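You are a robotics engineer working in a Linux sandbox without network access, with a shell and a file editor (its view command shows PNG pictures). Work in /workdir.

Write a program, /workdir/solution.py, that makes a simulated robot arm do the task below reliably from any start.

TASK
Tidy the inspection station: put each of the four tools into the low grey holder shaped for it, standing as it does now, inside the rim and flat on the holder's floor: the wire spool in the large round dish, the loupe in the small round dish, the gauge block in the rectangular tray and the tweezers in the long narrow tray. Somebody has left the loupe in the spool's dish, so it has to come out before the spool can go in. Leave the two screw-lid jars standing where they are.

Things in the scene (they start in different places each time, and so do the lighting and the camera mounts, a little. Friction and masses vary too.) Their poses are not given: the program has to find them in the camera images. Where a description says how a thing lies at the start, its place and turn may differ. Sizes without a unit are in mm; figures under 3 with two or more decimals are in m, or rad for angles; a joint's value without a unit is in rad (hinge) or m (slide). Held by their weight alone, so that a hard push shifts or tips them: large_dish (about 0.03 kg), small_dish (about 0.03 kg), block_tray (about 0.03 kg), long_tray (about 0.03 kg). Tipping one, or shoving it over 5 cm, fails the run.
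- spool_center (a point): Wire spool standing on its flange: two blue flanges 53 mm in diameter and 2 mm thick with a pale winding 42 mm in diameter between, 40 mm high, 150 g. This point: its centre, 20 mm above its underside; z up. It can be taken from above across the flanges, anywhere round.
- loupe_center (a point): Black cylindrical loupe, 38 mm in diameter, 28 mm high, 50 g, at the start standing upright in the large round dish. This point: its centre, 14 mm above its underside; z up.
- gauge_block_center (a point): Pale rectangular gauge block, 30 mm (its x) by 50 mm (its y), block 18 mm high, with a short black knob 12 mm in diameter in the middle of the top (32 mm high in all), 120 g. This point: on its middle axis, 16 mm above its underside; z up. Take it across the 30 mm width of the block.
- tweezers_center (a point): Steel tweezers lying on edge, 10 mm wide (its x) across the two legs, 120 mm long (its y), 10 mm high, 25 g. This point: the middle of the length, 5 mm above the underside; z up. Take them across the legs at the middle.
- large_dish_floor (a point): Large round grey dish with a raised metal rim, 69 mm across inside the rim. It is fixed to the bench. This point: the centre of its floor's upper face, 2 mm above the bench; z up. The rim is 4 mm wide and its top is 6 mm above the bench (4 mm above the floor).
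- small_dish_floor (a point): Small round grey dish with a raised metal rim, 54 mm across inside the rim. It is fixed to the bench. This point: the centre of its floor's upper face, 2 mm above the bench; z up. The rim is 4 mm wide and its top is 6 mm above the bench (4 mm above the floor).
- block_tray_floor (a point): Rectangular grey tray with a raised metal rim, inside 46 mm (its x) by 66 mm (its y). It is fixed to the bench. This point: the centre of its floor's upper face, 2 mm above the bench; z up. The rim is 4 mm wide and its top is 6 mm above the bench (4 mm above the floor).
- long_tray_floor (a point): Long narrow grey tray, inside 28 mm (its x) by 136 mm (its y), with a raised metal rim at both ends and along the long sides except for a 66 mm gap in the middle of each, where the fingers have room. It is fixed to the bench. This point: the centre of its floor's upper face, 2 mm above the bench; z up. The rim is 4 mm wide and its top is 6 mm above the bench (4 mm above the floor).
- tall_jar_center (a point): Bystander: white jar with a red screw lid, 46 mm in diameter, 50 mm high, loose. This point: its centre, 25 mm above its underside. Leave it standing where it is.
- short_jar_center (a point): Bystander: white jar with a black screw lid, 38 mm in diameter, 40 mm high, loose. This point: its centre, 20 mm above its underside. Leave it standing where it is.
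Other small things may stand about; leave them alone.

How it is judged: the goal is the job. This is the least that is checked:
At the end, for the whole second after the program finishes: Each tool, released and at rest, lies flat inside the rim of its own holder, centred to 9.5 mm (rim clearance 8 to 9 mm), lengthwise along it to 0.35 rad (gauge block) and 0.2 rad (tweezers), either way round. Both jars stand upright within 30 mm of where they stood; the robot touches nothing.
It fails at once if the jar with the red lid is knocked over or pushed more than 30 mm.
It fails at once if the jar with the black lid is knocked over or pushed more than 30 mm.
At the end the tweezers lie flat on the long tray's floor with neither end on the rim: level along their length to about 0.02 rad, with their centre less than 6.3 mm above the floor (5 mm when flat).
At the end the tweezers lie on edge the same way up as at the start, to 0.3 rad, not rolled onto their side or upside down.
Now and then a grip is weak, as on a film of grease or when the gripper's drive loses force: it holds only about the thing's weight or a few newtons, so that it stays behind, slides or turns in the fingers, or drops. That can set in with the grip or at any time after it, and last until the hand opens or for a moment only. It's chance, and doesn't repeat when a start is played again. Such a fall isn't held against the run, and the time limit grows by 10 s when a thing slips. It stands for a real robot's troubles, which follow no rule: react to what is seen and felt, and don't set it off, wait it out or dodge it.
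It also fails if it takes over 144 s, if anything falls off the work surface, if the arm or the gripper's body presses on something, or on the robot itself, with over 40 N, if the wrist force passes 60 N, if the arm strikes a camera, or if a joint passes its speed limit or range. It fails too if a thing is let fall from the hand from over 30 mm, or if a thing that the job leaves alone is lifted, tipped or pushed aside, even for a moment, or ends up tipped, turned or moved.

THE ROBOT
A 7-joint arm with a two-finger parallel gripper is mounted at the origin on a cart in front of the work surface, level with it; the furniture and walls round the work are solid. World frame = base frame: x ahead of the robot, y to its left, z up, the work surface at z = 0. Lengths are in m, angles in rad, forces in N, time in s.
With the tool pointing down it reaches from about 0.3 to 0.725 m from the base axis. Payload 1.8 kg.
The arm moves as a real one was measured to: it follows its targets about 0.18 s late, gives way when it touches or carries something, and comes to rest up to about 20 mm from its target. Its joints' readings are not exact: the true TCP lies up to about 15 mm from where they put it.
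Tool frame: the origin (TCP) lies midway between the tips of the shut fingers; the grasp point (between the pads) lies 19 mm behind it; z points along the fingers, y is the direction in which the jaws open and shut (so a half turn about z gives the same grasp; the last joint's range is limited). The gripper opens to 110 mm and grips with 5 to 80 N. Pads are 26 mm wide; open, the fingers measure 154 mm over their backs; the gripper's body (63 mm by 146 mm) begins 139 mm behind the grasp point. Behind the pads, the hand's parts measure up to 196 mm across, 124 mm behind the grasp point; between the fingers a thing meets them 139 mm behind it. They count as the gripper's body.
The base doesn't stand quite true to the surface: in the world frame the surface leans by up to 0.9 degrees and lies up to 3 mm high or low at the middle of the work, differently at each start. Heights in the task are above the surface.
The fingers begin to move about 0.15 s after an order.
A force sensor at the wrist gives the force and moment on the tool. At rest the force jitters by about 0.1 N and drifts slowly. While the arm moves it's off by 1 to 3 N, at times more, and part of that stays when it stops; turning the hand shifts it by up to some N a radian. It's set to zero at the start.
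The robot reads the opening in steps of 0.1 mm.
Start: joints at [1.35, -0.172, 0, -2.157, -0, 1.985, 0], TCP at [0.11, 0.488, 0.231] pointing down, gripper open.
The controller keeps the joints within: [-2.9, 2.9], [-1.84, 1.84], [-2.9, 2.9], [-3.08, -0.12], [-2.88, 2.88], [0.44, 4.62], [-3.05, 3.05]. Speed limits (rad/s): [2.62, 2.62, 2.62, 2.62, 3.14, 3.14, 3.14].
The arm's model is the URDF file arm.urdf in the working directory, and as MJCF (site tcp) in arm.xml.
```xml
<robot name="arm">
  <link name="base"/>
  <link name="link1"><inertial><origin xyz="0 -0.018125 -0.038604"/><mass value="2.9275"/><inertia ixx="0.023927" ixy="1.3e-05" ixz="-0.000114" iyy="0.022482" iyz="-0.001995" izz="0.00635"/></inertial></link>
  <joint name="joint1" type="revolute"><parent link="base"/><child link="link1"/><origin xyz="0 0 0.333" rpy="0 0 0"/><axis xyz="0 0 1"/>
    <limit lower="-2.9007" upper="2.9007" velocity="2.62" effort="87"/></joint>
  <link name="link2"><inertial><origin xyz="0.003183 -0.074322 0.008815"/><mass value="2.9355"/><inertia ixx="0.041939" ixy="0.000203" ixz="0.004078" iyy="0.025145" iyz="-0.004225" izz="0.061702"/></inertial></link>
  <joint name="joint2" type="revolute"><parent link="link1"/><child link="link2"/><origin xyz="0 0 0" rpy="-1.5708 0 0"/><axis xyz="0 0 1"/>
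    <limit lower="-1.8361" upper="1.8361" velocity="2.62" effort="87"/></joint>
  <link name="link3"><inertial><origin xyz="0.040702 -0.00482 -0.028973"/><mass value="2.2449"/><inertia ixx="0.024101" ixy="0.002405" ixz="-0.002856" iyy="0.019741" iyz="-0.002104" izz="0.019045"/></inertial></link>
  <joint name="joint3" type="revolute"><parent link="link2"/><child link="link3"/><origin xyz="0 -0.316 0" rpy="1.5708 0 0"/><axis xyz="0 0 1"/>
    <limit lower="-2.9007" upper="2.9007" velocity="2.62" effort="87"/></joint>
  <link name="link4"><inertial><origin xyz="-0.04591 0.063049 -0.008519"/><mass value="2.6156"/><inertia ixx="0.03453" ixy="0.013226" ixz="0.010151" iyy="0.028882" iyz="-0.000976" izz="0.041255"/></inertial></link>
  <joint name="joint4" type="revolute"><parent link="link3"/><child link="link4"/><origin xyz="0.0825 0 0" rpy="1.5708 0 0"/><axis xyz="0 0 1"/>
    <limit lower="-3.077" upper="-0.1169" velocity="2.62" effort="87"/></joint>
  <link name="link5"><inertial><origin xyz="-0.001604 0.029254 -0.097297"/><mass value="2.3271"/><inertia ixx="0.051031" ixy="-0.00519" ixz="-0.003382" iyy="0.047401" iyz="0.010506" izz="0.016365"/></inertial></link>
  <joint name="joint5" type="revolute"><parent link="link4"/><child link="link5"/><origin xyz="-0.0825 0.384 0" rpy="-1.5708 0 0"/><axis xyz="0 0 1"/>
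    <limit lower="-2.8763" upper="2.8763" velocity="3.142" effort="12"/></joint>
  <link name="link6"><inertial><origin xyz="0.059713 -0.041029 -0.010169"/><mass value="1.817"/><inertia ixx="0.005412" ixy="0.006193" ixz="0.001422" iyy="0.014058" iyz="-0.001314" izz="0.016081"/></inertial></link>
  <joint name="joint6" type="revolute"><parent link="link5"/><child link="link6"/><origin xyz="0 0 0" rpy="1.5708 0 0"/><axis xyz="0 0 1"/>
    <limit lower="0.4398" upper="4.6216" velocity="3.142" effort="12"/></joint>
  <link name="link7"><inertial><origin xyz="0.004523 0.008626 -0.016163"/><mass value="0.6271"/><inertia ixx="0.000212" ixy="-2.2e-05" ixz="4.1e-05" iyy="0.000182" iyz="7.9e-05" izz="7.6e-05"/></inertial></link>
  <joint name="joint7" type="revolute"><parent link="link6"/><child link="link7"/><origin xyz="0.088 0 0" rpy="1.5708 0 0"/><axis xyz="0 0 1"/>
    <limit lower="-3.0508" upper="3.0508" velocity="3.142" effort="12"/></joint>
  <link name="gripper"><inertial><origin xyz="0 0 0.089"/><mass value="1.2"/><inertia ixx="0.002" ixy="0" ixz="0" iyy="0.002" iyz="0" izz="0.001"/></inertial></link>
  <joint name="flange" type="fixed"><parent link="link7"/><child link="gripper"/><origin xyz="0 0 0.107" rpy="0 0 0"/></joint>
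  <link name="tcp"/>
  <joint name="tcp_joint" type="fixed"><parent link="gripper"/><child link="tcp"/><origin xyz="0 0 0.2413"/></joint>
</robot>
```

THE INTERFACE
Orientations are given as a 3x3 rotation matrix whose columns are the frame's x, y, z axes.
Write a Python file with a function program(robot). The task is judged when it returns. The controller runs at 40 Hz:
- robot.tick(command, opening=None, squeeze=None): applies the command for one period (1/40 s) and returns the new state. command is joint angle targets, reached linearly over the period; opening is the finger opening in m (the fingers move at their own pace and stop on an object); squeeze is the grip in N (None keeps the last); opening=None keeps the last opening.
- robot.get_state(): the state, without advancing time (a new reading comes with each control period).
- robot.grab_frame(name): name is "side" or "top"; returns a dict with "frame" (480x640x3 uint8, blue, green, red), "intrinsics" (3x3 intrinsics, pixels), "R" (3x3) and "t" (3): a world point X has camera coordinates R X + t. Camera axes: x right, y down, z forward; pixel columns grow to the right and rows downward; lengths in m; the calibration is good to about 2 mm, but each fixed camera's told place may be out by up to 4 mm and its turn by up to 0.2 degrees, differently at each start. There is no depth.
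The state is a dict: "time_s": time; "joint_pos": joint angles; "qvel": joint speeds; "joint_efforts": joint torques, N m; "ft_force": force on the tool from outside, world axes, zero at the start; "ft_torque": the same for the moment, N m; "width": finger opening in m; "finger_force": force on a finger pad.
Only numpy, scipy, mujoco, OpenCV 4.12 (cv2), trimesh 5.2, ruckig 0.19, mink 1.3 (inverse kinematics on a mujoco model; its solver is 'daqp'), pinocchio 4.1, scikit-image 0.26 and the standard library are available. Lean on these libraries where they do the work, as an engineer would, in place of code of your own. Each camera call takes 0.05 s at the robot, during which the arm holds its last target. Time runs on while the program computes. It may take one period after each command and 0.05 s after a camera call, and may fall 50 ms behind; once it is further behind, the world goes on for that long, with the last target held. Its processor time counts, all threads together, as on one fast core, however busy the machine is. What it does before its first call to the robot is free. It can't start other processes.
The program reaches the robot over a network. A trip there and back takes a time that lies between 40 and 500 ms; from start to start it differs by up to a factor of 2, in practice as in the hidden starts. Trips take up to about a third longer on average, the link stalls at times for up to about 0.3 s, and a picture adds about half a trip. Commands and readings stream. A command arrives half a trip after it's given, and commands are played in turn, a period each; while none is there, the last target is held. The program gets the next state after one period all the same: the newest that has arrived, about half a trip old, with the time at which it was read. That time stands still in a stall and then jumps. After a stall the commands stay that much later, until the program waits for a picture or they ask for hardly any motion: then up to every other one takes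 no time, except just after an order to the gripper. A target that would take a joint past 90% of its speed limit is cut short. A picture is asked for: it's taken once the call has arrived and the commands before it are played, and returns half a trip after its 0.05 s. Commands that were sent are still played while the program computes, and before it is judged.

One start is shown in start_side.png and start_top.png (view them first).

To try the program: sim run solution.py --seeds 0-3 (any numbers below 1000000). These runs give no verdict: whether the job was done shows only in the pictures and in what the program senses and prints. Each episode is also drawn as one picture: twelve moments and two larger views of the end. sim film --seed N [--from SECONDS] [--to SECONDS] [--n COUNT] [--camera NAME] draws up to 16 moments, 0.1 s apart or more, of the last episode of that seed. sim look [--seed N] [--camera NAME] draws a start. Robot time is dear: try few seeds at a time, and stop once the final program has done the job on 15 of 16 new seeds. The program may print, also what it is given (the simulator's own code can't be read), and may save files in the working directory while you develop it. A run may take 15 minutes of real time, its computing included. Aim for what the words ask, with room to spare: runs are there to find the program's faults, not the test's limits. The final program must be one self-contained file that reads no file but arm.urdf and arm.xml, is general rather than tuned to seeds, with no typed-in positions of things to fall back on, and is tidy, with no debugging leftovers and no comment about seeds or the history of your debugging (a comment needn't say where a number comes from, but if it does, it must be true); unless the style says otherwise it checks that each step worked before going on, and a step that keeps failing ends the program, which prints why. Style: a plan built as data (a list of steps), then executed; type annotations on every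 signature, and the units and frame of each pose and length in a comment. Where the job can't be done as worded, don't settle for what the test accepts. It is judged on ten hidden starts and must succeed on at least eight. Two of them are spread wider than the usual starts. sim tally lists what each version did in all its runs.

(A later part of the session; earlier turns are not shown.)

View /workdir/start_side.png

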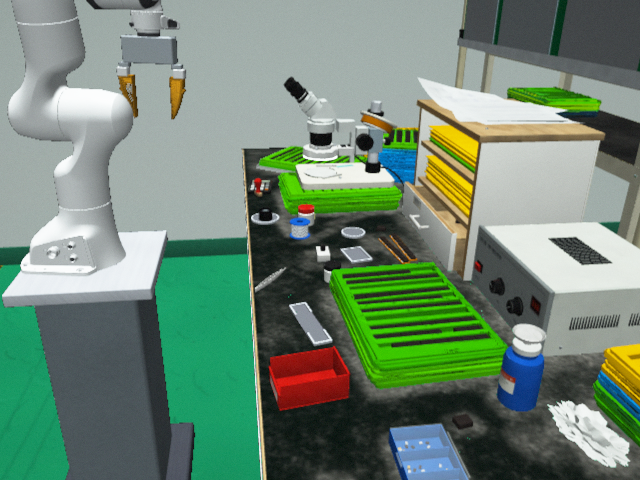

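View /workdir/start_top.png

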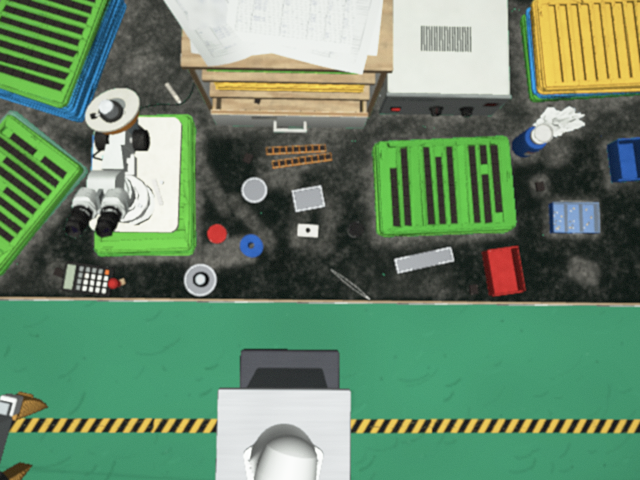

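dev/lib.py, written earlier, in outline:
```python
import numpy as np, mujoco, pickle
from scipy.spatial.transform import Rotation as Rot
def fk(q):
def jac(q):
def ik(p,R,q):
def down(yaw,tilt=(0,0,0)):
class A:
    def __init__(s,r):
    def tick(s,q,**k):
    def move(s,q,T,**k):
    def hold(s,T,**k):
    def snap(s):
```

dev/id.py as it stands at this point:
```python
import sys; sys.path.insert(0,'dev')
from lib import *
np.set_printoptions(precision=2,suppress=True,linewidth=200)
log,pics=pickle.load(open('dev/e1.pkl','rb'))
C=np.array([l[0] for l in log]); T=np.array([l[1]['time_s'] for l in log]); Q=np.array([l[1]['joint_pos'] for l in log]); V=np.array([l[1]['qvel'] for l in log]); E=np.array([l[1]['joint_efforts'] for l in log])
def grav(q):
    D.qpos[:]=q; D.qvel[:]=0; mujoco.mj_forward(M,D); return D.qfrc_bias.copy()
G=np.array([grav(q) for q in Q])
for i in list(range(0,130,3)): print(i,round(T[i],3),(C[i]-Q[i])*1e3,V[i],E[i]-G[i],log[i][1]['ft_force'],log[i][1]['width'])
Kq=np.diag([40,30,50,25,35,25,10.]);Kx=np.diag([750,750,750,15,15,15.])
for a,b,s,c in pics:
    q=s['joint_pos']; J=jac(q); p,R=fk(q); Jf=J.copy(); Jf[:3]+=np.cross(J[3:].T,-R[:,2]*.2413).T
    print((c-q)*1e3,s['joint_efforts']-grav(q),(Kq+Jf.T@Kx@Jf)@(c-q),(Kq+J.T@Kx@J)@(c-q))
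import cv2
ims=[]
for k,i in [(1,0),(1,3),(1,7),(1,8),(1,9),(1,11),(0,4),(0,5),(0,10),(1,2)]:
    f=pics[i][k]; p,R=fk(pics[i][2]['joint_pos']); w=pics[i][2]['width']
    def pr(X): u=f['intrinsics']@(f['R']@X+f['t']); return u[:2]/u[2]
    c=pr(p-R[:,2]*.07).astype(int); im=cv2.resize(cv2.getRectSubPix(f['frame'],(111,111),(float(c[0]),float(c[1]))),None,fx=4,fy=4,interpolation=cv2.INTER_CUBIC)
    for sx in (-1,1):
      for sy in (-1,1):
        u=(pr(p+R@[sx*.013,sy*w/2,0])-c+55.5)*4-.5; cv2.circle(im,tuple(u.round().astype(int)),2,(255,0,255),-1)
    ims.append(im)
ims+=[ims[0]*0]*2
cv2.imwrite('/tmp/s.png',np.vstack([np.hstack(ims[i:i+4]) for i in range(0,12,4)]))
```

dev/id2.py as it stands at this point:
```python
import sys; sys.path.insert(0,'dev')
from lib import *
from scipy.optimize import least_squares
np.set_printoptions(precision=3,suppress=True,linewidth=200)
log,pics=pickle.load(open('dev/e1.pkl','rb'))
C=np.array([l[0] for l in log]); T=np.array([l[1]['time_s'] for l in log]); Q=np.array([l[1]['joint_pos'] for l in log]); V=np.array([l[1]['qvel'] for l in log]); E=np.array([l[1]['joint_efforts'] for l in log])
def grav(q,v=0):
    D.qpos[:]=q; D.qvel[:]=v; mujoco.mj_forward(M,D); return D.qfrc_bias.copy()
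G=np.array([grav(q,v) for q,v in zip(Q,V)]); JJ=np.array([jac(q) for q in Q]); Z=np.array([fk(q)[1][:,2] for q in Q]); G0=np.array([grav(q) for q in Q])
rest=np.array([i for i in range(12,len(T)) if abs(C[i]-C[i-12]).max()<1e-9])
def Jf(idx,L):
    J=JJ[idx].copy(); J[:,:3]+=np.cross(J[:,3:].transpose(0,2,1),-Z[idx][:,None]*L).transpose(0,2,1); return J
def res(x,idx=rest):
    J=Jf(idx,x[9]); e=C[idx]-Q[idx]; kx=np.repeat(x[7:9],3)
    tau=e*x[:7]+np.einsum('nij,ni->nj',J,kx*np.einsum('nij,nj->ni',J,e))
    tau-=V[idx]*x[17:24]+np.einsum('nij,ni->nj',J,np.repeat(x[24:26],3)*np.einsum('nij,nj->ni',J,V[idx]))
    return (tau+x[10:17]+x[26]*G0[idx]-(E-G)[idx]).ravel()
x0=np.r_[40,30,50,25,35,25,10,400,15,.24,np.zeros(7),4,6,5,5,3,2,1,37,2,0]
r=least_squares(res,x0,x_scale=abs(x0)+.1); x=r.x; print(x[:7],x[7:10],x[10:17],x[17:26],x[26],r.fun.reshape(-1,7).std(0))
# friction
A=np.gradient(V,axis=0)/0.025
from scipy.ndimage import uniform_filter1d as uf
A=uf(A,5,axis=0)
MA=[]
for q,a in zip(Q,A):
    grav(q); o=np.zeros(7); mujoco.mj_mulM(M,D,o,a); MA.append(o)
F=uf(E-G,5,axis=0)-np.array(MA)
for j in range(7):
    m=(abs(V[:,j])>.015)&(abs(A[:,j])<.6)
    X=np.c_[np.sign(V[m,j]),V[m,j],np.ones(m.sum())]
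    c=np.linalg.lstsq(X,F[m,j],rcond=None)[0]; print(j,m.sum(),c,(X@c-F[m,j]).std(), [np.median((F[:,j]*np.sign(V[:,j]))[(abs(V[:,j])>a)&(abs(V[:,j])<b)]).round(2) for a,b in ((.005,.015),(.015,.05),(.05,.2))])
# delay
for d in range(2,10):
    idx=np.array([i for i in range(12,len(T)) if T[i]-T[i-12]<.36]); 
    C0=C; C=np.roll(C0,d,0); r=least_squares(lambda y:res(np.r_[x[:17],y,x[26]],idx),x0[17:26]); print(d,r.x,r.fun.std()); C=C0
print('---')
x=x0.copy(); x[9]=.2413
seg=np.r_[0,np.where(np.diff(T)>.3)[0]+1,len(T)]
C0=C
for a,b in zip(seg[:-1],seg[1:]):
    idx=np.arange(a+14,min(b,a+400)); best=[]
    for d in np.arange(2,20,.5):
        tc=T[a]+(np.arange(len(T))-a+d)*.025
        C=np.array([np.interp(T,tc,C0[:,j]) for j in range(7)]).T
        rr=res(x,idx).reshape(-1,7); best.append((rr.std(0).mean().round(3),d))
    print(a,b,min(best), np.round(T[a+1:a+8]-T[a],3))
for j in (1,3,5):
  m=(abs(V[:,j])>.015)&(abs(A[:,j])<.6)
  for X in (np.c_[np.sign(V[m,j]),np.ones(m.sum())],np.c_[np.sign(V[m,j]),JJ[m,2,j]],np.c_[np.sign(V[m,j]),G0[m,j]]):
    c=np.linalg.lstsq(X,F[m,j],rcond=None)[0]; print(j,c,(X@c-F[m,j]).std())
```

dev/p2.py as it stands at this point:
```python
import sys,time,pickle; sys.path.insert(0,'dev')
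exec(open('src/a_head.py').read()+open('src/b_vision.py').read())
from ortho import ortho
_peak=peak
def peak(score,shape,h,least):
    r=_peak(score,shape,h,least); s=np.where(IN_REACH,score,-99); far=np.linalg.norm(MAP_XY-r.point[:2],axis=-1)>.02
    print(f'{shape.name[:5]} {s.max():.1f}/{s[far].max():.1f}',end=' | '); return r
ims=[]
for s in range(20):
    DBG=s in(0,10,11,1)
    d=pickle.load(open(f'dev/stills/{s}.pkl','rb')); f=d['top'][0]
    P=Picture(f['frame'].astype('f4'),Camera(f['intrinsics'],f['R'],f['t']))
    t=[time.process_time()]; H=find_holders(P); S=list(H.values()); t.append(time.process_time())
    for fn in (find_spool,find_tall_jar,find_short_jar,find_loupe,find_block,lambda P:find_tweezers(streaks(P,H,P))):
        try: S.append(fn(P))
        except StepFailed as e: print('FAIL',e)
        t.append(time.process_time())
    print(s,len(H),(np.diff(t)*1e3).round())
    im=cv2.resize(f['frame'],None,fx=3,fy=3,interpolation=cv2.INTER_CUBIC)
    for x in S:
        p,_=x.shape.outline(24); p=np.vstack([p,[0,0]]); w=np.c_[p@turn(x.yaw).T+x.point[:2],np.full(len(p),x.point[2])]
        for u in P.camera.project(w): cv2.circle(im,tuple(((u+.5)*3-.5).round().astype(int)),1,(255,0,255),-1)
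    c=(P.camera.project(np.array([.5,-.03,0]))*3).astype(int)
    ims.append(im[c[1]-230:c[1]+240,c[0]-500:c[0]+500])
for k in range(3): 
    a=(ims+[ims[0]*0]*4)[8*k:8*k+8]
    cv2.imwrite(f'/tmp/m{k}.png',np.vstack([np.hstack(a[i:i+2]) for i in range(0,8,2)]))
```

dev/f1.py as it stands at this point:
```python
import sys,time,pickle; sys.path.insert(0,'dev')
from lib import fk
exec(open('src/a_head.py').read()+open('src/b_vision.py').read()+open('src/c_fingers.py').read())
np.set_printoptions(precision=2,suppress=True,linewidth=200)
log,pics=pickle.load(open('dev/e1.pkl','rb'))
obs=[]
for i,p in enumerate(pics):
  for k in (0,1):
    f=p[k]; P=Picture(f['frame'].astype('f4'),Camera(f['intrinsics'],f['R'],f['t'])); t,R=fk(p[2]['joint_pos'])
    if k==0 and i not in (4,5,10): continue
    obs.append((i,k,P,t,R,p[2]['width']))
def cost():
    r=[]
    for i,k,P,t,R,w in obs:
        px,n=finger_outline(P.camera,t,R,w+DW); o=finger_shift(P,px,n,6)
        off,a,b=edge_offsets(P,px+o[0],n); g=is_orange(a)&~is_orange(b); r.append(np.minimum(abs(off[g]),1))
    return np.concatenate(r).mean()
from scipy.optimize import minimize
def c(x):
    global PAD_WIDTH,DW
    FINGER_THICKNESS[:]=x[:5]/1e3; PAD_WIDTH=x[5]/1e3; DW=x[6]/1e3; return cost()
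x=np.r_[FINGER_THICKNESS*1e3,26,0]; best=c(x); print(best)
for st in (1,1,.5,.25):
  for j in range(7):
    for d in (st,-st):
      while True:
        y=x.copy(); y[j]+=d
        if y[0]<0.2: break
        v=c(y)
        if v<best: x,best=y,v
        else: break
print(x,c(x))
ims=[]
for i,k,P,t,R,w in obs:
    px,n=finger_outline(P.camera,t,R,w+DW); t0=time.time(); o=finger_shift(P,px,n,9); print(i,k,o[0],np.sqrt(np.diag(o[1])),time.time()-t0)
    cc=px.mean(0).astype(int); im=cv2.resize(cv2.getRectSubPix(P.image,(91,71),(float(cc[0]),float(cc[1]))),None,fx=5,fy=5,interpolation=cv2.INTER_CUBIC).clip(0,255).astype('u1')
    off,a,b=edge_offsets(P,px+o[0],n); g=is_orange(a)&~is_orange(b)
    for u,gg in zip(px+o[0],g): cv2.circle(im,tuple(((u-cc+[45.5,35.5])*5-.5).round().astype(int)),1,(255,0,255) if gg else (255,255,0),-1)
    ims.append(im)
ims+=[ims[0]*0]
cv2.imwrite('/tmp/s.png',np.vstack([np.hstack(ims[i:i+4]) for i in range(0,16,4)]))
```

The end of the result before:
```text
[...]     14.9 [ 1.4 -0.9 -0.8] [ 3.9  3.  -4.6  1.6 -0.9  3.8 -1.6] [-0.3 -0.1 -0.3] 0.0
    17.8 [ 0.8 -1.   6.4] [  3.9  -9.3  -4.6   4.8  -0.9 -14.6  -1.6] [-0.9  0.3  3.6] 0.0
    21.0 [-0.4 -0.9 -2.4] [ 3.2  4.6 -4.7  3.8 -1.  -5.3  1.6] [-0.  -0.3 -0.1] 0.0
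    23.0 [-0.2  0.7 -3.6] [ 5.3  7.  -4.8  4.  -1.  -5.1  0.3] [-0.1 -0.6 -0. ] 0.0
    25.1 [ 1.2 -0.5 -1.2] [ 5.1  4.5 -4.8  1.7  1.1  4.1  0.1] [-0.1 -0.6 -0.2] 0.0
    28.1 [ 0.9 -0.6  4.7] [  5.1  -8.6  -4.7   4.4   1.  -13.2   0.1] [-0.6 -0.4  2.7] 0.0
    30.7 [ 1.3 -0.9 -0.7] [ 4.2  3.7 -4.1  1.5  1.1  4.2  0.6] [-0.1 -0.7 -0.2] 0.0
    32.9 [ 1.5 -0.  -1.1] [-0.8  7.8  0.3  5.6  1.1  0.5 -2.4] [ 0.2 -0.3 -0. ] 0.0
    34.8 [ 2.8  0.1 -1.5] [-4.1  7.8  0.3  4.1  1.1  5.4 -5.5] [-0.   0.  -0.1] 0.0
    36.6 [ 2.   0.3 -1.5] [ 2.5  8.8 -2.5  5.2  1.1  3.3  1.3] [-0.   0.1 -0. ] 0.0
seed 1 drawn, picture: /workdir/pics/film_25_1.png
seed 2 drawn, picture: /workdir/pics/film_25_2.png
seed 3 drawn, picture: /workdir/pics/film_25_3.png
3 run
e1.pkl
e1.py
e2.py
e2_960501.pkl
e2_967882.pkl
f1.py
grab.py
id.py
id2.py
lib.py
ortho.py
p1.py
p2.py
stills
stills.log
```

```bash
cd /workdir; cat > dev/id3.py <<'E'
import sys,glob; sys.path.insert(0,'dev')
from lib import *
from scipy.ndimage import uniform_filter1d as uf
np.set_printoptions(precision=3,suppress=True,linewidth=200)
Kq=np.diag([40,30,50,25,35,25,10.]);Kx=np.diag([400,400,400,15,15,15.]);Dq=np.diag([4,6,5,5,3,2,1.]);Dx=np.diag([37,37,37,2,2,2.])
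rows=[]
for fn in glob.glob('dev/e2_*.pkl')+['dev/e1.pkl']:
    log=pickle.load(open(fn,'rb'))[0]
    C0=np.array([l[0] for l in log]); T=np.array([l[1]['time_s'] for l in log]); Q=np.array([l[1]['joint_pos'] for l in log]); V=np.array([l[1]['qvel'] for l in log]); E=np.array([l[1]['joint_efforts'] for l in log]); Fz=np.array([l[1]['ft_force'][2] for l in log])
    G=[];G0=[];J=[];K=[];Dm=[];Ms=[]
    for q,v in zip(Q,V):
        D.qpos[:]=q; D.qvel[:]=0; mujoco.mj_forward(M,D); G0.append(D.qfrc_bias.copy()); D.qvel[:]=v; mujoco.mj_forward(M,D); G.append(D.qfrc_bias.copy())
        j=np.zeros((6,7)); mujoco.mj_jacBody(M,D,j[:3],j[3:],M.body('gripper').id); J.append(j); K.append(Kq+j.T@Kx@j); Dm.append(Dq+j.T@Dx@j)
        m=np.zeros((7,7))
        for a in range(7): o=np.zeros(7); mujoco.mj_mulM(M,D,o,np.eye(7)[a]); m[a]=o
        Ms.append(m)
    G,G0,J,K,Dm,Ms=map(np.array,(G,G0,J,K,Dm,Ms))
    A=np.array([np.interp(T+.05,T,V[:,j])-np.interp(T-.05,T,V[:,j]) for j in range(7)]).T/.1
    seg=np.r_[0,np.where(np.diff(T)>.15)[0]+1,len(T)]; ds=[]
    for a,b in zip(seg[:-1],seg[1:]):
        if b-a<40: continue
        idx=np.arange(a+14,b); best=None
        for d in np.arange(4,22,.25):
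            tc=T[a]+(np.arange(len(T))-a+d)*.025
            C=np.array([np.interp(T[idx],tc,C0[:,j]) for j in range(7)]).T
            tau=np.einsum('nij,nj->ni',K[idx],C-Q[idx])-np.einsum('nij,nj->ni',Dm[idx],V[idx]); r=(tau-(E-G)[idx]).std(0).mean()
            if best is None or r<best[0]: best=(r,d,tau)
        ds.append((round(best[0],2),best[1]))
        if best[0]<.1:
            for n,i in enumerate(idx):
                if Fz[i]<1: rows.append((best[2][n]-Ms[i]@A[i],V[i],A[i],J[i,2],G0[i],G[i]-G0[i]))
    print([(float(a),float(b)) for a,b in ds])
F,V,A,Jz,G0,Cor=map(np.array,zip(*rows))
for j in range(7):
    m=(abs(V[:,j])>.01)&(abs(A).max(1)<1.)
    s=np.sign(V[m,j]); o=np.ones(m.sum()); print('joint',j+1,m.sum(),(s>0).sum())
    for n,X in (('s,1',[s,o]),('s,1,v',[s,o,V[m,j]]),('s,Jz',[s,Jz[m,j]]),('s,1,Jz',[s,o,Jz[m,j]]),('s,1,Jz,G,sG,v',[s,o,Jz[m,j],G0[m,j],s*abs(G0[m,j]),V[m,j]])):
        X=np.array(X).T; c=np.linalg.lstsq(X,F[m,j],rcond=1e-3)[0]; print('   ',n,c,(X@c-F[m,j]).std().round(3))
E
python dev/id3.py
cat > dev/f2.py <<'E'
import sys,time,pickle,glob; sys.path.insert(0,'dev')
from lib import fk,D,M
exec(open('src/a_head.py').read()+open('src/b_vision.py').read()+open('src/c_fingers.py').read())
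np.set_printoptions(precision=2,suppress=True,linewidth=200)
def grav(q): D.qpos[:]=q; D.qvel[:]=0; mujoco.mj_forward(M,D); return D.qfrc_bias.copy()
for fn in sorted(glob.glob('dev/e2_*.pkl'))+['dev/e1.pkl']:
    d=pickle.load(open(fn,'rb')); pics=d[1]; touches=d[2] if len(d)>2 else []
    obs=[]
    for i,p in enumerate(pics):
      for k in (0,1):
        f=p[k]
        if f is None: continue
        P=Picture(f['frame'].astype('f4'),Camera(f['intrinsics'],f['R'],f['t'])); q=p[2]['joint_pos']; t,R=fk(q)
        if k==0 and R[2,2]<-.9: continue
        o=finger_shift(P,*finger_outline(P.camera,t,R,p[2]['width']),9)
        if o is None: print('none',i,k); continue
        obs.append((i,k,P.camera,q,P.camera.project(t+R@FINGER_MARK)+o[0],o[1],o[0],grav(q)))
    for sag in (1e-7,3e-4):
      sig=np.r_[[.006]*7,([.003]*3+[.002]*3)*2,.002,.008,.008,[sag]*3]
      def res(x,raw=False):
        x=x*sig; r=[]; kk=np.array([0,x[22],0,x[23],0,x[24],0])
        for i,k,c,q,u,C,_,g in obs:
            t,R=fk(q+x[:7]-kk*g); e=u-c.corrected(x[7+6*k:13+6*k]).project(t+R@FINGER_MARK); r.append(e if raw else np.linalg.solve(np.linalg.cholesky(C),e))
        for i in touches:
            q=pics[i][2]['joint_pos']; t,R=fk(q+x[:7]-kk*grav(q)); r.append([(t[2]-.013*abs(R[2,0])-.01*abs(R[2,1])-x[19]-x[20]*(t[0]-.5)-x[21]*t[1])/.001])
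        return r if raw else np.r_[np.concatenate(r),x/sig]
      r=least_squares(res,np.zeros(25)); x=r.x*sig*1e3; print(fn,sag,'cost',r.cost,'dq',x[:7],'top',x[7:13],'side',x[13:19],'plane',x[19:22],x[22:])
      if sag<1e-6:
        for o,e in zip(obs,res(r.x,True)): print('   ',o[:2],fk(o[3])[0],o[6],e)
E
python dev/f2.py
```

```text
[(0.47, 9.25), (0.26, 9.0), (0.2, 10.0), (0.24, 11.75), (0.08, 11.25), (0.2, 9.5), (0.05, 14.25), (0.08, 11.0), (0.2, 9.5), (0.12, 9.5), (0.08, 9.5), (0.14, 10.0), (0.15, 10.0), (0.22, 9.25), (0.33, 9.5)]
[(0.18, 8.75), (0.28, 10.0), (0.31, 9.75), (0.15, 10.75), (0.16, 12.0), (0.22, 10.5), (0.14, 9.75), (0.05, 10.5), (0.07, 15.25), (0.26, 10.0), (0.23, 10.5), (0.06, 10.5), (0.04, 13.25), (0.11, 10.25), (0.54, 12.0), (0.52, 11.25), (0.3, 9.0)]
[(0.28, 8.75), (0.08, 8.0), (0.05, 8.0), (0.15, 9.75), (0.12, 8.75), (0.25, 8.0), (0.53, 10.75), (0.05, 8.0), (0.07, 16.75), (0.17, 14.75), (0.05, 8.75), (0.05, 14.5), (0.04, 7.75), (0.05, 8.25)]
joint 1 94 15
    s,1 [0.756 0.02 ] 0.147
    s,1,v [0.689 0.037 0.523] 0.121
    s,Jz [0.742 0.   ] 0.147
    s,1,Jz [0.756 0.02  0.   ] 0.147
    s,1,Jz,G,sG,v [0.689 0.037 0.    0.    0.    0.523] 0.121
joint 2 355 259
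    s,1 [ 1.188 -1.499] 0.276
    s,1,v [ 1.162 -1.492  0.204] 0.276
    s,Jz [1.109 2.799] 0.27
    s,1,Jz [ 1.148 -0.686  1.533] 0.255
    s,1,Jz,G,sG,v [ 1.27  -1.101  0.248  0.008 -0.003 -0.08 ] 0.262
joint 3 1 1
    s,1 [0.229 0.229] 0.0
    s,1,v [0.229 0.229 0.003] 0.0
    s,Jz [ 0.459 -0.   ] 0.0
    s,1,Jz [ 0.229  0.229 -0.   ] 0.0
    s,1,Jz,G,sG,v [ 0.229  0.229 -0.     0.006  0.006  0.003] 0.0
joint 4 161 17
    s,1 [0.605 0.715] 0.133
    s,1,v [ 0.606  0.715 -0.006] 0.133
    s,Jz [0.598 1.715] 0.119
    s,1,Jz [ 0.588 -0.457  2.798] 0.116
    s,1,Jz,G,sG,v [ 0.671 -0.669 -0.007  0.062 -0.005  0.108] 0.112
joint 5 21 16
    s,1 [0.934 0.056] 0.02
    s,1,v [ 0.94   0.054 -0.011] 0.019
    s,Jz [ 0.943 -6.949] 0.03
    s,1,Jz [ 0.933  0.05  -1.323] 0.019
    s,1,Jz,G,sG,v [ 1.616 -0.677 -0.073  1.683 -1.607  0.062] 0.015
joint 6 368 340
    s,1 [0.765 0.12 ] 0.096
    s,1,v [0.698 0.128 0.292] 0.047
    s,Jz [0.74 1.66] 0.082
    s,1,Jz [ 0.757 -0.693  9.121] 0.037
    s,1,Jz,G,sG,v [0.177 0.104 0.    0.007 0.206 0.128] 0.031
joint 7 96 49
    s,1 [0.369 0.013] 0.037
    s,1,v [ 0.378  0.016 -0.008] 0.037
    s,Jz [ 0.369 -0.   ] 0.037
    s,1,Jz [ 0.369  0.013 -0.   ] 0.037
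    s,1,Jz,G,sG,v [ 0.375  0.014  0.    -0.431  0.394 -0.007] 0.037
dev/e2_960501.pkl 1e-07 cost 28.892597940245743 dq [  1.75   0.83   1.93  -0.75  17.79 -11.08   0.  ] top [ 0.27  2.11 -1.95  1.65 -0.21 -1.7 ] side [ 0.09 -5.44 -0.04  3.94 -0.26  1.9 ] plane [-1.56 12.77  3.82] [ 0. -0.  0.]
    (0, 1) [0.11 0.49 0.23] [-1.04  3.17] [0.01 0.46]
    (1, 1) [0.28 0.34 0.13] [-1.16  2.56] [-0.04  0.21]
    (2, 0) [0.52 0.2  0.11] [2.55 1.5 ] [ 0.04 -0.14]
    (2, 1) [0.52 0.2  0.11] [-0.31  3.2 ] [-0.11  0.09]
    (3, 0) [ 0.55 -0.    0.11] [2.94 1.45] [-0.09  0.13]
    (3, 1) [ 0.55 -0.    0.11] [-0.28  3.86] [-0.09  0.37]
    (4, 1) [0.4  0.1  0.08] [-1.08  1.05] [ 0.07 -0.76]
    (5, 1) [ 0.4  0.1 -0. ] [-0.95  1.57] [ 0.08 -0.24]
    (6, 1) [ 0.62 -0.    0.08] [-1.68  1.63] [-0.02  0.19]
    (7, 1) [ 0.62 -0.    0.  ] [-1.65  1.42] [-0.08  0.09]
    (8, 0) [ 0.66 -0.05  0.11] [0.93 2.09] [-0.35  0.47]
    (8, 1) [ 0.66 -0.05  0.11] [-0.9   2.11] [ 0.07 -0.76]
    (9, 0) [ 0.5  -0.3   0.11] [1.99 0.86] [ 0.47 -0.53]
    (9, 1) [ 0.5  -0.3   0.11] [-1.27  3.3 ] [-0.2   0.42]
    (10, 1) [ 0.4  -0.3   0.08] [0.22 0.03] [-0.04 -0.43]
    (11, 1) [ 0.4 -0.3 -0. ] [-0.29 -0.13] [-0.19 -0.43]
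    (12, 1) [ 0.28 -0.36  0.13] [ 2.16 -0.13] [ 0.06 -0.47]
    (13, 1) [ 0.45 -0.    0.1 ] [-0.97  1.88] [0.15 0.33]
    (14, 1) [0.38 0.28 0.1 ] [-1.25  3.02] [-0.02  0.85]
    (15, 1) [0.45 0.   0.1 ] [-0.93  1.75] [0.19 0.19]
dev/e2_960501.pkl 0.0003 cost 28.25773320599033 dq [  1.69  -0.73   2.09  -2.55  17.1  -11.59   0.  ] top [ 0.25  2.21 -1.91  1.7  -0.21 -1.65] side [ 0.21 -5.38  0.06  4.09  0.25  1.77] plane [-1.43 12.34  3.88] [ 0.04 -0.1   0.11]
dev/e2_967882.pkl 1e-07 cost 38.57331460510225 dq [ 1.66 -3.21  3.37 -3.77 19.58 -9.99 -0.  ] top [-2.23 -0.39 -1.24 -0.02  1.42 -0.09] side [ 0.56 -2.81 -0.71  0.16 -1.    0.18] plane [1.53 6.27 7.76] [-0.  0.  0.]
    (0, 1) [0.11 0.49 0.23] [-3.09 -0.06] [-0.11 -0.27]
    (1, 1) [0.28 0.34 0.13] [-2.84 -0.08] [-0.09 -0.13]
    (2, 0) [0.52 0.2  0.11] [0.57 0.15] [0.15 0.4 ]
    (2, 1) [0.52 0.2  0.11] [-1.88  0.2 ] [-0.37 -0.53]
    (3, 0) [ 0.55 -0.    0.11] [ 1.08 -1.58] [ 0.09 -1.11]
    (3, 1) [ 0.55 -0.    0.11] [-1.48  1.18] [-0.03  0.1 ]
    (4, 1) [0.41 0.11 0.08] [-2.6   1.58] [0.01 1.96]
    (5, 1) [0.41 0.11 0.  ] [-2.15 -1.18] [ 0.29 -0.79]
    (6, 1) [ 0.62 -0.    0.08] [-2.85 -1.4 ] [-0.   -0.35]
    (7, 1) [ 0.62 -0.    0.  ] [-2.54 -0.39] [0.19 0.75]
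    (8, 0) [ 0.66 -0.05  0.11] [-1.23 -0.19] [-0.37  0.01]
    (8, 1) [ 0.66 -0.05  0.11] [-2.15  0.25] [-0.04 -0.16]
    (9, 0) [ 0.5  -0.3   0.11] [-0.65  0.21] [0.08 0.51]
    (9, 1) [ 0.5  -0.3   0.11] [-2.3   0.97] [-0.01  0.49]
    (10, 1) [ 0.41 -0.3   0.08] [-0.92 -2.45] [-0.05 -0.46]
    (11, 1) [ 0.4 -0.3 -0. ] [-1.49 -3.22] [-0.28 -1.11]
    (12, 1) [ 0.28 -0.36  0.13] [ 0.97 -2.35] [ 0.04 -0.19]
    (13, 1) [ 0.45 -0.    0.1 ] [-2.42 -0.76] [ 0.05 -0.04]
    (14, 1) [0.38 0.28 0.1 ] [-2.73 -0.09] [0.02 0.04]
    (15, 1) [0.45 0.   0.1 ] [-2.4  -0.48] [0.08 0.24]
dev/e2_967882.pkl 0.0003 cost 37.56342892804447 dq [ 1.96  0.33  3.02 -1.12 20.   -8.6  -0.  ] top [-2.16 -0.47 -1.32 -0.06  1.38 -0.1 ] side [ 0.44 -3.09 -0.94  0.02 -1.73  0.28] plane [1.37 7.54 7.55] [-0.08  0.12  0.14]
dev/e1.pkl 1e-07 cost 26.905491947258948 dq [  1.59   4.46   3.38  -0.71  14.93 -11.43   0.  ] top [-1.52 -0.74  0.03 -0.37  1.22  1.69] side [-1.59 -2.18 -0.98  0.12 -1.98 -0.49] plane [-0. -0.  0.] [-0. -0.  0.]
    (0, 1) [0.11 0.49 0.23] [-2.24  0.76] [ 0.04 -0.15]
    (1, 1) [0.38 0.22 0.16] [-2.74  0.35] [-0.29 -0.27]
    (2, 1) [0.44 0.1  0.12] [-2.19  0.34] [ 0.21 -0.14]
    (3, 1) [0.44 0.1  0.12] [-2.35  0.43] [ 0.05 -0.04]
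    (4, 0) [0.52 0.1  0.11] [ 0.5  -0.87] [ 0.08 -0.19]
    (4, 1) [0.52 0.1  0.11] [0.13 2.31] [0.63 1.2 ]
    (5, 0) [ 0.56 -0.09  0.07] [ 0.06 -0.69] [ 0.37 -0.67]
    (5, 1) [ 0.56 -0.09  0.07] [-1.97  1.18] [-0.85 -0.24]
    (6, 1) [ 0.62 -0.05  0.12] [-2.49  0.79] [0.11 0.23]
    (7, 1) [ 0.45 -0.3   0.11] [-0.62  0.04] [0.27 0.47]
    (8, 1) [ 0.45 -0.3   0.11] [-0.97 -1.4 ] [-0.09 -0.96]
    (9, 0) [ 0.45 -0.3   0.11] [-2.84  0.82] [-0.34  0.23]
    (9, 1) [ 0.45 -0.3   0.11] [-2.01  0.44] [ 0.09 -0.24]
    (10, 0) [0.45 0.   0.12] [-1.3   1.66] [-0.26  0.13]
    (10, 1) [0.45 0.   0.12] [-2.72 -0.25] [-0.04 -0.97]
    (11, 1) [ 0.45 -0.    0.11] [-2.17  0.61] [0.08 0.31]
dev/e1.pkl 0.0003 cost 26.229458066335177 dq [  1.69   4.6    3.18  -2.98  14.96 -11.88  -0.  ] top [-1.4  -0.83  0.09 -0.45  1.21  1.6 ] side [-1.32 -2.34 -0.81  0.22 -1.64 -0.52] plane [ 0.  0. -0.] [-0.   -0.14  0.09]
```

```bash
cd /workdir; cat > dev/f3.py <<'E'
import sys,time,pickle,glob; sys.path.insert(0,'dev')
from lib import fk,D,M,ik,down
exec(open('src/a_head.py').read()+open('src/b_vision.py').read()+open('src/c_fingers.py').read())
np.set_printoptions(precision=2,suppress=True,linewidth=200)
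sig=np.r_[[.006]*4,.015,.015,.006,([.003]*3+[.002]*3)*2,.002,.008,.008]
data=[]
for fn in sorted(glob.glob('dev/e2_*.pkl'))+['dev/e1.pkl']:
    d=pickle.load(open(fn,'rb')); pics=d[1]; touches=d[2] if len(d)>2 else []; raw=[]
    for i,p in enumerate(pics):
      for k in (0,1):
        f=p[k]
        if f is None: continue
        q=p[2]['joint_pos']; t,R=fk(q)
        if k==0 and R[2,2]<-.9: continue
        raw.append((i,k,Picture(f['frame'].astype('f4'),Camera(f['intrinsics'],f['R'],f['t'])),q,p[2]['width']))
    data.append((raw,[pics[i][2]['joint_pos'] for i in touches]))
def cam(c,x,k): return c.corrected(x[7+6*k:13+6*k])
def solve(raw,touches,x0,DW=0,use=None):
    obs=[]
    for i,k,P,q,w in raw:
        if use and i not in use: continue
        t,R=fk(q+x0[:7]); c=cam(P.camera,x0,k); o=finger_shift(P,*finger_outline(c,t,R,w+DW),9 if not x0.any() else 2)
        obs.append((k,P.camera,q,c.project(t+R@FINGER_MARK)+o[0],np.linalg.inv(np.linalg.cholesky(o[1]))))
    def res(x,raw=False):
        x=x*sig; r=[]
        for k,c,q,u,W in obs:
            t,R=fk(q+x[:7]); e=u-cam(c,x,k).project(t+R@FINGER_MARK); r.append(e if raw else W@e)
        if raw: return np.array(r)
        for q in touches:
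            t,R=fk(q+x[:7]); r.append([(t[2]-.013*abs(R[2,0])-.01*abs(R[2,1])-x[19]-x[20]*(t[0]-.5)-x[21]*t[1])/.001])
        return np.r_[np.concatenate(r),x/sig]
    r=least_squares(res,x0/sig,loss='soft_l1',f_scale=2); return r.x*sig,r.cost,res(r.x,True),np.linalg.inv(r.jac.T@r.jac)
X=[solve(r,t,np.zeros(22))[0] for r,t in data]
# profile from edge residuals with the hand where the kinematic fit puts it
def edges(y):
    global PAD_WIDTH
    FINGER_THICKNESS[:]=y[:5]/1e3; PAD_WIDTH=y[5]/1e3; FINGER_DEPTHS[0]=y[7]/1e3; r=[]
    for (raw,_),x in zip(data,X):
        for i,k,P,q,w in raw:
            t,R=fk(q+x[:7]); px,n=finger_outline(cam(P.camera,x,k),t,R,w+y[6]/1e3); off,a,b=edge_offsets(P,px,n); g=is_orange(a)&~is_orange(b); r.append(np.minimum(abs(off[g]),1.2))
    return np.concatenate(r).mean()
y=np.r_[FINGER_THICKNESS*1e3,26,0,0]
for it in range(3):
  best=edges(y)
  for st in (1,.5,.25):
    for j in range(7):
      for d in (st,-st):
        while True:
          z=y.copy(); z[j]+=d; v=edges(z)
          if v<best and z[0]>0: y,best=z,v
          else: break
  edges(y); S=[solve(r,t,x,y[6]/1e3) for (r,t),x in zip(data,X)]; X=[s[0] for s in S]; print(y,best,[round(s[1],1) for s in S],[s[2].std(0) for s in S])
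for x in X: print(x*1e3)
ims=[]
for (raw,_),s in zip(data,S):
  for (i,k,P,q,w),e in zip(raw,s[2]):
    if abs(e).max()>.6:
        x=s[0]; t,R=fk(q+x[:7]); px,n=finger_outline(cam(P.camera,x,k),t,R,w+y[6]/1e3); print(i,k,e)
        cc=px.mean(0).astype(int); im=cv2.resize(cv2.getRectSubPix(P.image,(71,61),(float(cc[0]),float(cc[1]))),None,fx=6,fy=6,interpolation=cv2.INTER_NEAREST).clip(0,255).astype('u1')
        for u in px: cv2.circle(im,tuple(((u-cc+[35.5,30.5])*6-.5).round().astype(int)),1,(255,0,255),-1)
        ims.append(im)
ims=(ims+[ims[0]*0]*12)[:12]; cv2.imwrite('/tmp/s.png',np.vstack([np.hstack(ims[i:i+4]) for i in range(0,12,4)]))
def err(x,c,q):
    t,R=fk(q+x[:7]); return (cam(c,x,0).project(t)-c.project(fk(q)[0]))[::-1]*-2.45
for (raw,t),xf in list(zip(data,X))[:2]:
  c=[r for r in raw if r[1]==0][0][2].camera
  for use,tt in ((None,t),((0,1,2,3,4),[]),((0,1,2,3,4,5),t[:1]),((0,1,2,9,4,5),t[:1]),((0,1,2,3,8,9,4,5),t[:1])):
    x,_,_,C=solve(raw,tt,xf,y[6]/1e3,use); out=[]
    for p in ((.37,.3),(.62,0),(.4,-.38)):
        q=ik(np.array([*p,0]),down(0),raw[5][3]); e=err(x,c,q); J=np.array([(err(x+sig*d*1e-3,c,q)-e)*1e3 for d in np.eye(22)]).T
        out.append(f'{e} +-{np.sqrt(np.diag(J@C@J.T))}')
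    print(use,*out)
E
python dev/f3.py
```

View /tmp/s.png

```text
[ 2.75 13.25 21.75 29.   39.75 27.   -0.25  0.  ] 0.36754693238914854 [np.float64(25.3), np.float64(19.5), np.float64(27.6)] [array([0.19, 0.52]), array([0.16, 0.53]), array([0.32, 0.75])]
[ 2.   13.   21.5  28.75 41.25 26.75  0.    0.  ] 0.3616099457974195 [np.float64(25.6), np.float64(19.5), np.float64(25.3)] [array([0.19, 0.53]), array([0.16, 0.53]), array([0.46, 0.48])]
[ 1.75 12.75 21.5  28.5  41.   27.    0.    0.  ] 0.355921520832605 [np.float64(25.5), np.float64(19.3), np.float64(26.3)] [array([0.19, 0.53]), array([0.16, 0.54]), array([0.47, 0.5 ])]
[  1.09   0.1    1.7   -0.66  19.42 -10.69   0.     0.28   1.82  -1.56   1.31  -0.33  -1.08  -0.12  -5.93   1.6    3.91   0.08   1.4   -1.14  14.21   3.5 ]
[  3.93  -0.39   1.06  -1.4   18.85 -11.54  -0.    -1.55   0.05   0.68   0.07   0.72  -0.28   0.84  -1.7    0.18  -0.74   0.5   -0.3    0.88   5.32   8.25]
[ 1.4   4.6   2.36 -2.05 18.33 -8.32  0.   -1.63 -0.47  0.81 -0.25  1.14  1.7  -1.22 -1.53 -1.09  0.22 -1.15 -0.73  0.    0.    0.  ]
4 1 [ 0.1  -0.95]
8 0 [-0.23  0.89]
9 0 [ 0.57 -0.88]
13 1 [0.04 0.9 ]
3 0 [-0.11 -1.51]
4 1 [-0.09 -0.69]
5 1 [ 0.24 -0.67]
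13 1 [-0.02  0.65]
15 1 [-0.    0.95]
4 1 [-1.73  1.38]
8 1 [-0.17 -0.65]
10 1 [ 0.1  -0.91]
None [-3.32  4.2 ] +-[1.74 1.54] [-4.69  1.71] +-[0.85 0.91] [7.56 0.14] +-[1.53 1.93]
(0, 1, 2, 3, 4) [-3.37  3.11] +-[3.28 2.64] [-5.14  1.56] +-[1.12 2.49] [4.07 3.69] +-[3.21 5.15]
(0, 1, 2, 3, 4, 5) [-1.73  4.67] +-[3.11 2.51] [-5.12  1.5 ] +-[1.08 2.28] [5.5  1.73] +-[3.02 4.65]
(0, 1, 2, 9, 4, 5) [-1.16  1.27] +-[3.42 2.85] [-2.5  -0.96] +-[1.   1.67] [ 5.29 -2.37] +-[2.99 3.37]
(0, 1, 2, 3, 8, 9, 4, 5) [-2.13  4.09] +-[2.81 2.37] [-4.67  0.93] +-[0.94 1.34] [ 7.24 -1.41] +-[2.42 2.96]
None [-0.49  7.68] +-[1.72 1.48] [-2.64  5.89] +-[0.76 0.88] [11.01  4.98] +-[1.44 1.77]
(0, 1, 2, 3, 4) [4.77 7.85] +-[3.28 2.53] [-1.42  3.25] +-[1.22 2.42] [14.89 -3.48] +-[3.22 5.13]
(0, 1, 2, 3, 4, 5) [3.71 7.99] +-[3.08 2.46] [-1.63  4.38] +-[1.18 2.22] [15.66 -1.33] +-[3.09 4.59]
(0, 1, 2, 9, 4, 5) [-1.87  5.96] +-[3.28 2.84] [-2.94  5.34] +-[0.95 1.68] [8.94 5.34] +-[2.99 3.28]
(0, 1, 2, 3, 8, 9, 4, 5) [2.06 8.91] +-[2.72 2.24] [-3.12  5.28] +-[0.82 1.22] [12.04  2.58] +-[2.3  2.71]
```

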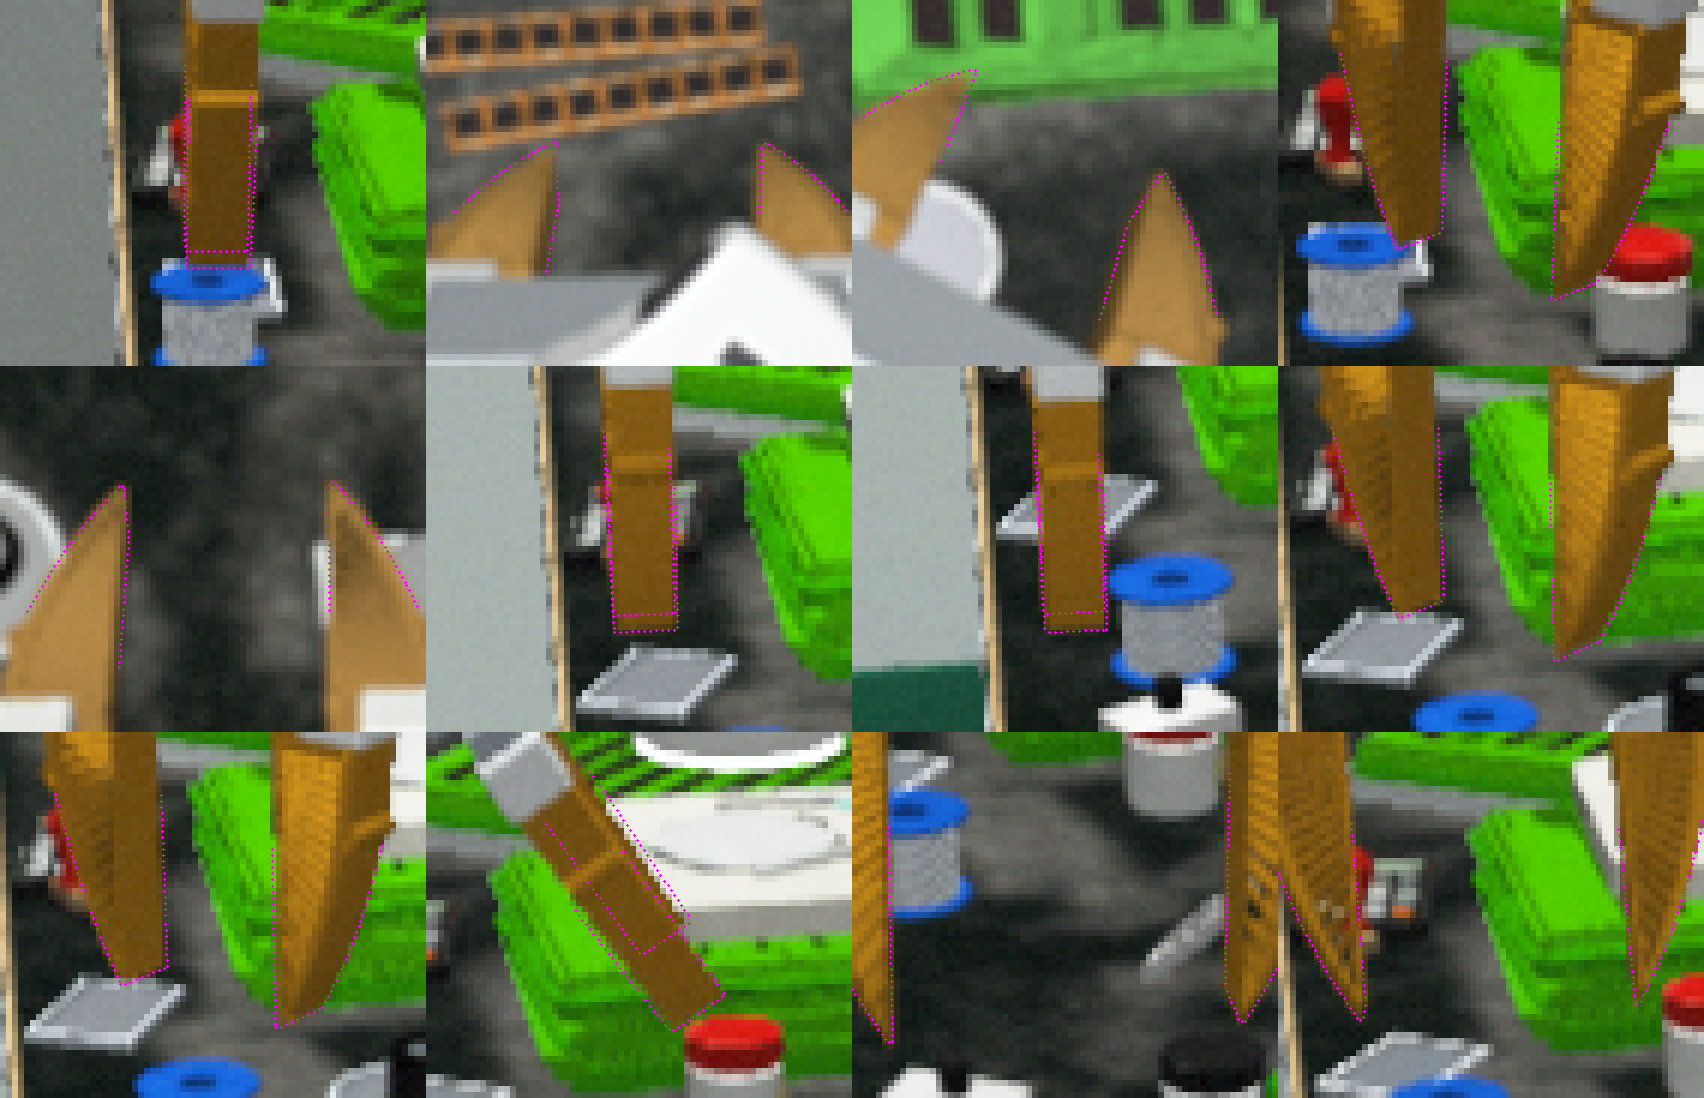

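```bash
cd /workdir; cat > dev/id4.py <<'E'
import sys,glob; sys.path.insert(0,'dev')
from lib import *
import cv2
np.set_printoptions(precision=2,suppress=True,linewidth=200)
Kq=np.diag([40,30,50,25,35,25,10.]);Kx=np.diag([400,400,400,15,15,15.])
log,pics,touches=pickle.load(open('dev/e2_967882.pkl','rb'))
Rf=np.array([l[2] for l in log])
for n,(a,b,s,q) in enumerate(pics):
    if n in touches or n==0: continue
    i=np.where(abs(Rf-q).max(1)<1e-9)[0][0]; d=np.sign((Rf[i]-Rf[i-6]).round(4))
    fk(q); j=np.zeros((6,7)); mujoco.mj_jacBody(M,D,j[:3],j[3:],M.body('gripper').id)
    print(fk(q)[0],d,(Kq+j.T@Kx@j)@(s['joint_pos']-q),j[2,[1,3,5]])
# cross-track error
P=np.array([fk(q)[0] for q in Rf]); A=np.array([fk(l[1]['joint_pos'])[0] for l in log])
def segd(a,p):
    u=np.diff(p,axis=0); t=np.clip(((a-p[:-1])*u).sum(1)/((u*u).sum(1)+1e-12),0,1); return np.linalg.norm(p[:-1]+t[:,None]*u-a,axis=1).min()
print('xtrack',np.percentile([segd(A[i],P[max(0,i-40):i+1])*1e3 for i in range(5,len(P))],[50,90,99,100]))
d=pickle.load(open('dev/stills/0.pkl','rb')); T,S=d['top'][0],d['side'][0]
a=cv2.resize(T['frame'][130:290,80:240],None,fx=5,fy=5,interpolation=cv2.INTER_CUBIC); b=cv2.resize(S['frame'][70:230,230:390],None,fx=5,fy=5,interpolation=cv2.INTER_CUBIC)
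def pr(f,X): u=f['intrinsics']@(f['R']@X+f['t']); return u[:2]/u[2]
for X in ([.48,.23],[.50,.37],[.40,.42]):
  for z in np.arange(0,.351,.025):
    for f,im,o in ((T,a,(80,130)),(S,b,(230,70))):
        u=((pr(f,np.r_[X,z])-o+.5)*5).astype(int); cv2.circle(im,tuple(u),4 if round(z*1e3)%100==0 else 2,(255,0,255),-1)
cv2.imwrite('/tmp/a.png',np.hstack([a,b]))
E
python dev/id4.py
```

View /tmp/a.png

```text
[0.28 0.34 0.13] [-1.  1.  0. -1.  0.  1.  1.] [-0.09  0.6  -0.38  0.09  0.04 -0.01  0.09] [-0.44  0.44  0.09]
[0.52 0.2  0.11] [-1.  1.  0.  1.  1.  1. -1.] [-0.12  0.7  -0.37  0.07  0.01 -0.27  0.  ] [-0.42  0.38  0.13]
[0.55 0.   0.11] [-1.  1.  0.  1.  0.  1.  1.] [ 0.01  0.68 -0.29  0.01  0.01 -0.42 -0.02] [-0.37  0.27  0.14]
[0.4  0.11 0.08] [ 1.  1.  0.  1.  0. -1.  1.] [-0.11  0.59 -0.37  0.04 -0.02  0.12 -0.  ] [-0.42  0.41  0.09]
[0.62 0.   0.08] [-1.  1.  0.  1.  0. -1. -1.] [ 0.08  0.26 -0.26  0.03 -0.07  0.14 -0.04] [-0.62  0.44  0.09]
[ 0.66 -0.05  0.11] [-1.  1.  0. -1.  0.  1.  1.] [-0.04  0.56 -0.35 -0.12  0.02 -0.29  0.04] [-0.53  0.4   0.13]
[ 0.5  -0.3   0.11] [-1.  1.  0. -1.  0.  1. -1.] [ 0.19  0.69 -0.19 -0.2  -0.06 -0.37  0.  ] [-0.43  0.35  0.14]
[ 0.4  -0.3   0.09] [-1.  1.  0.  1.  0. -1.  1.] [ 0.23  0.35 -0.18 -0.01 -0.06  0.13  0.01] [-0.5   0.42  0.09]
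[ 0.28 -0.36  0.13] [-1. -1.  0. -1.  0. -1. -1.] [ 0.17  0.22 -0.18  0.07 -0.05  0.16  0.02] [-0.46  0.44  0.09]
[ 0.45 -0.    0.1 ] [ 1.  1.  0.  1.  0.  1. -1.] [-0.01  0.37  0.04  0.2  -0.08  0.03 -0.05] [-0.45  0.42  0.09]
[0.38 0.28 0.1 ] [ 1.  1.  0.  1.  0. -1. -1.] [-0.53  0.44 -0.3   0.11 -0.13  0.18 -0.19] [-0.47  0.42  0.09]
[0.45 0.   0.1 ] [ 1.  1.  0.  1.  0.  1. -1.] [ 0.25  0.55 -0.1   0.1  -0.02  0.1   0.11] [-0.45  0.42  0.09]
xtrack [1.95 3.43 5.12 5.77]
```

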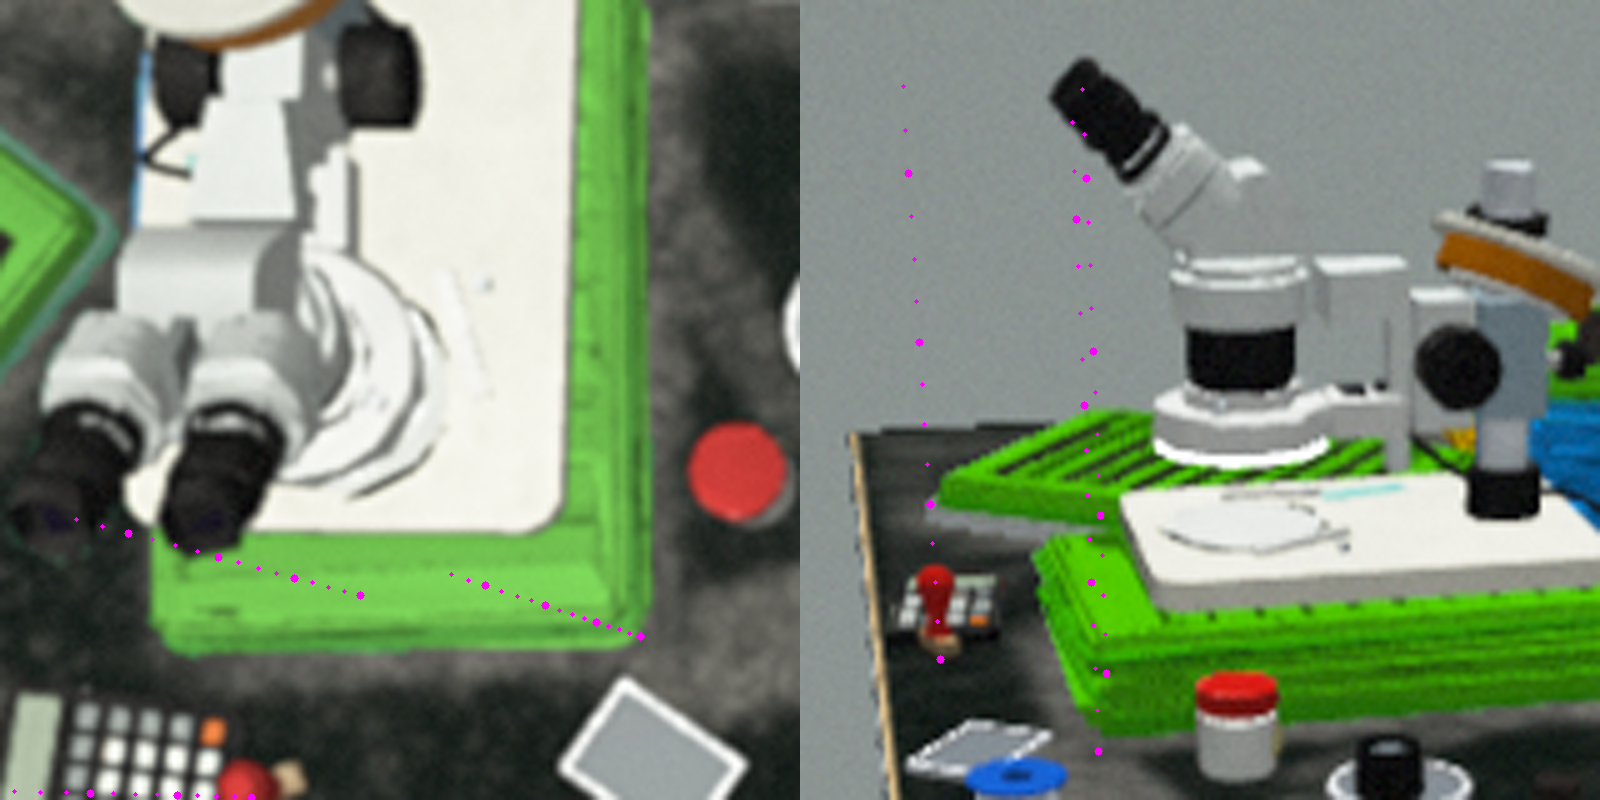

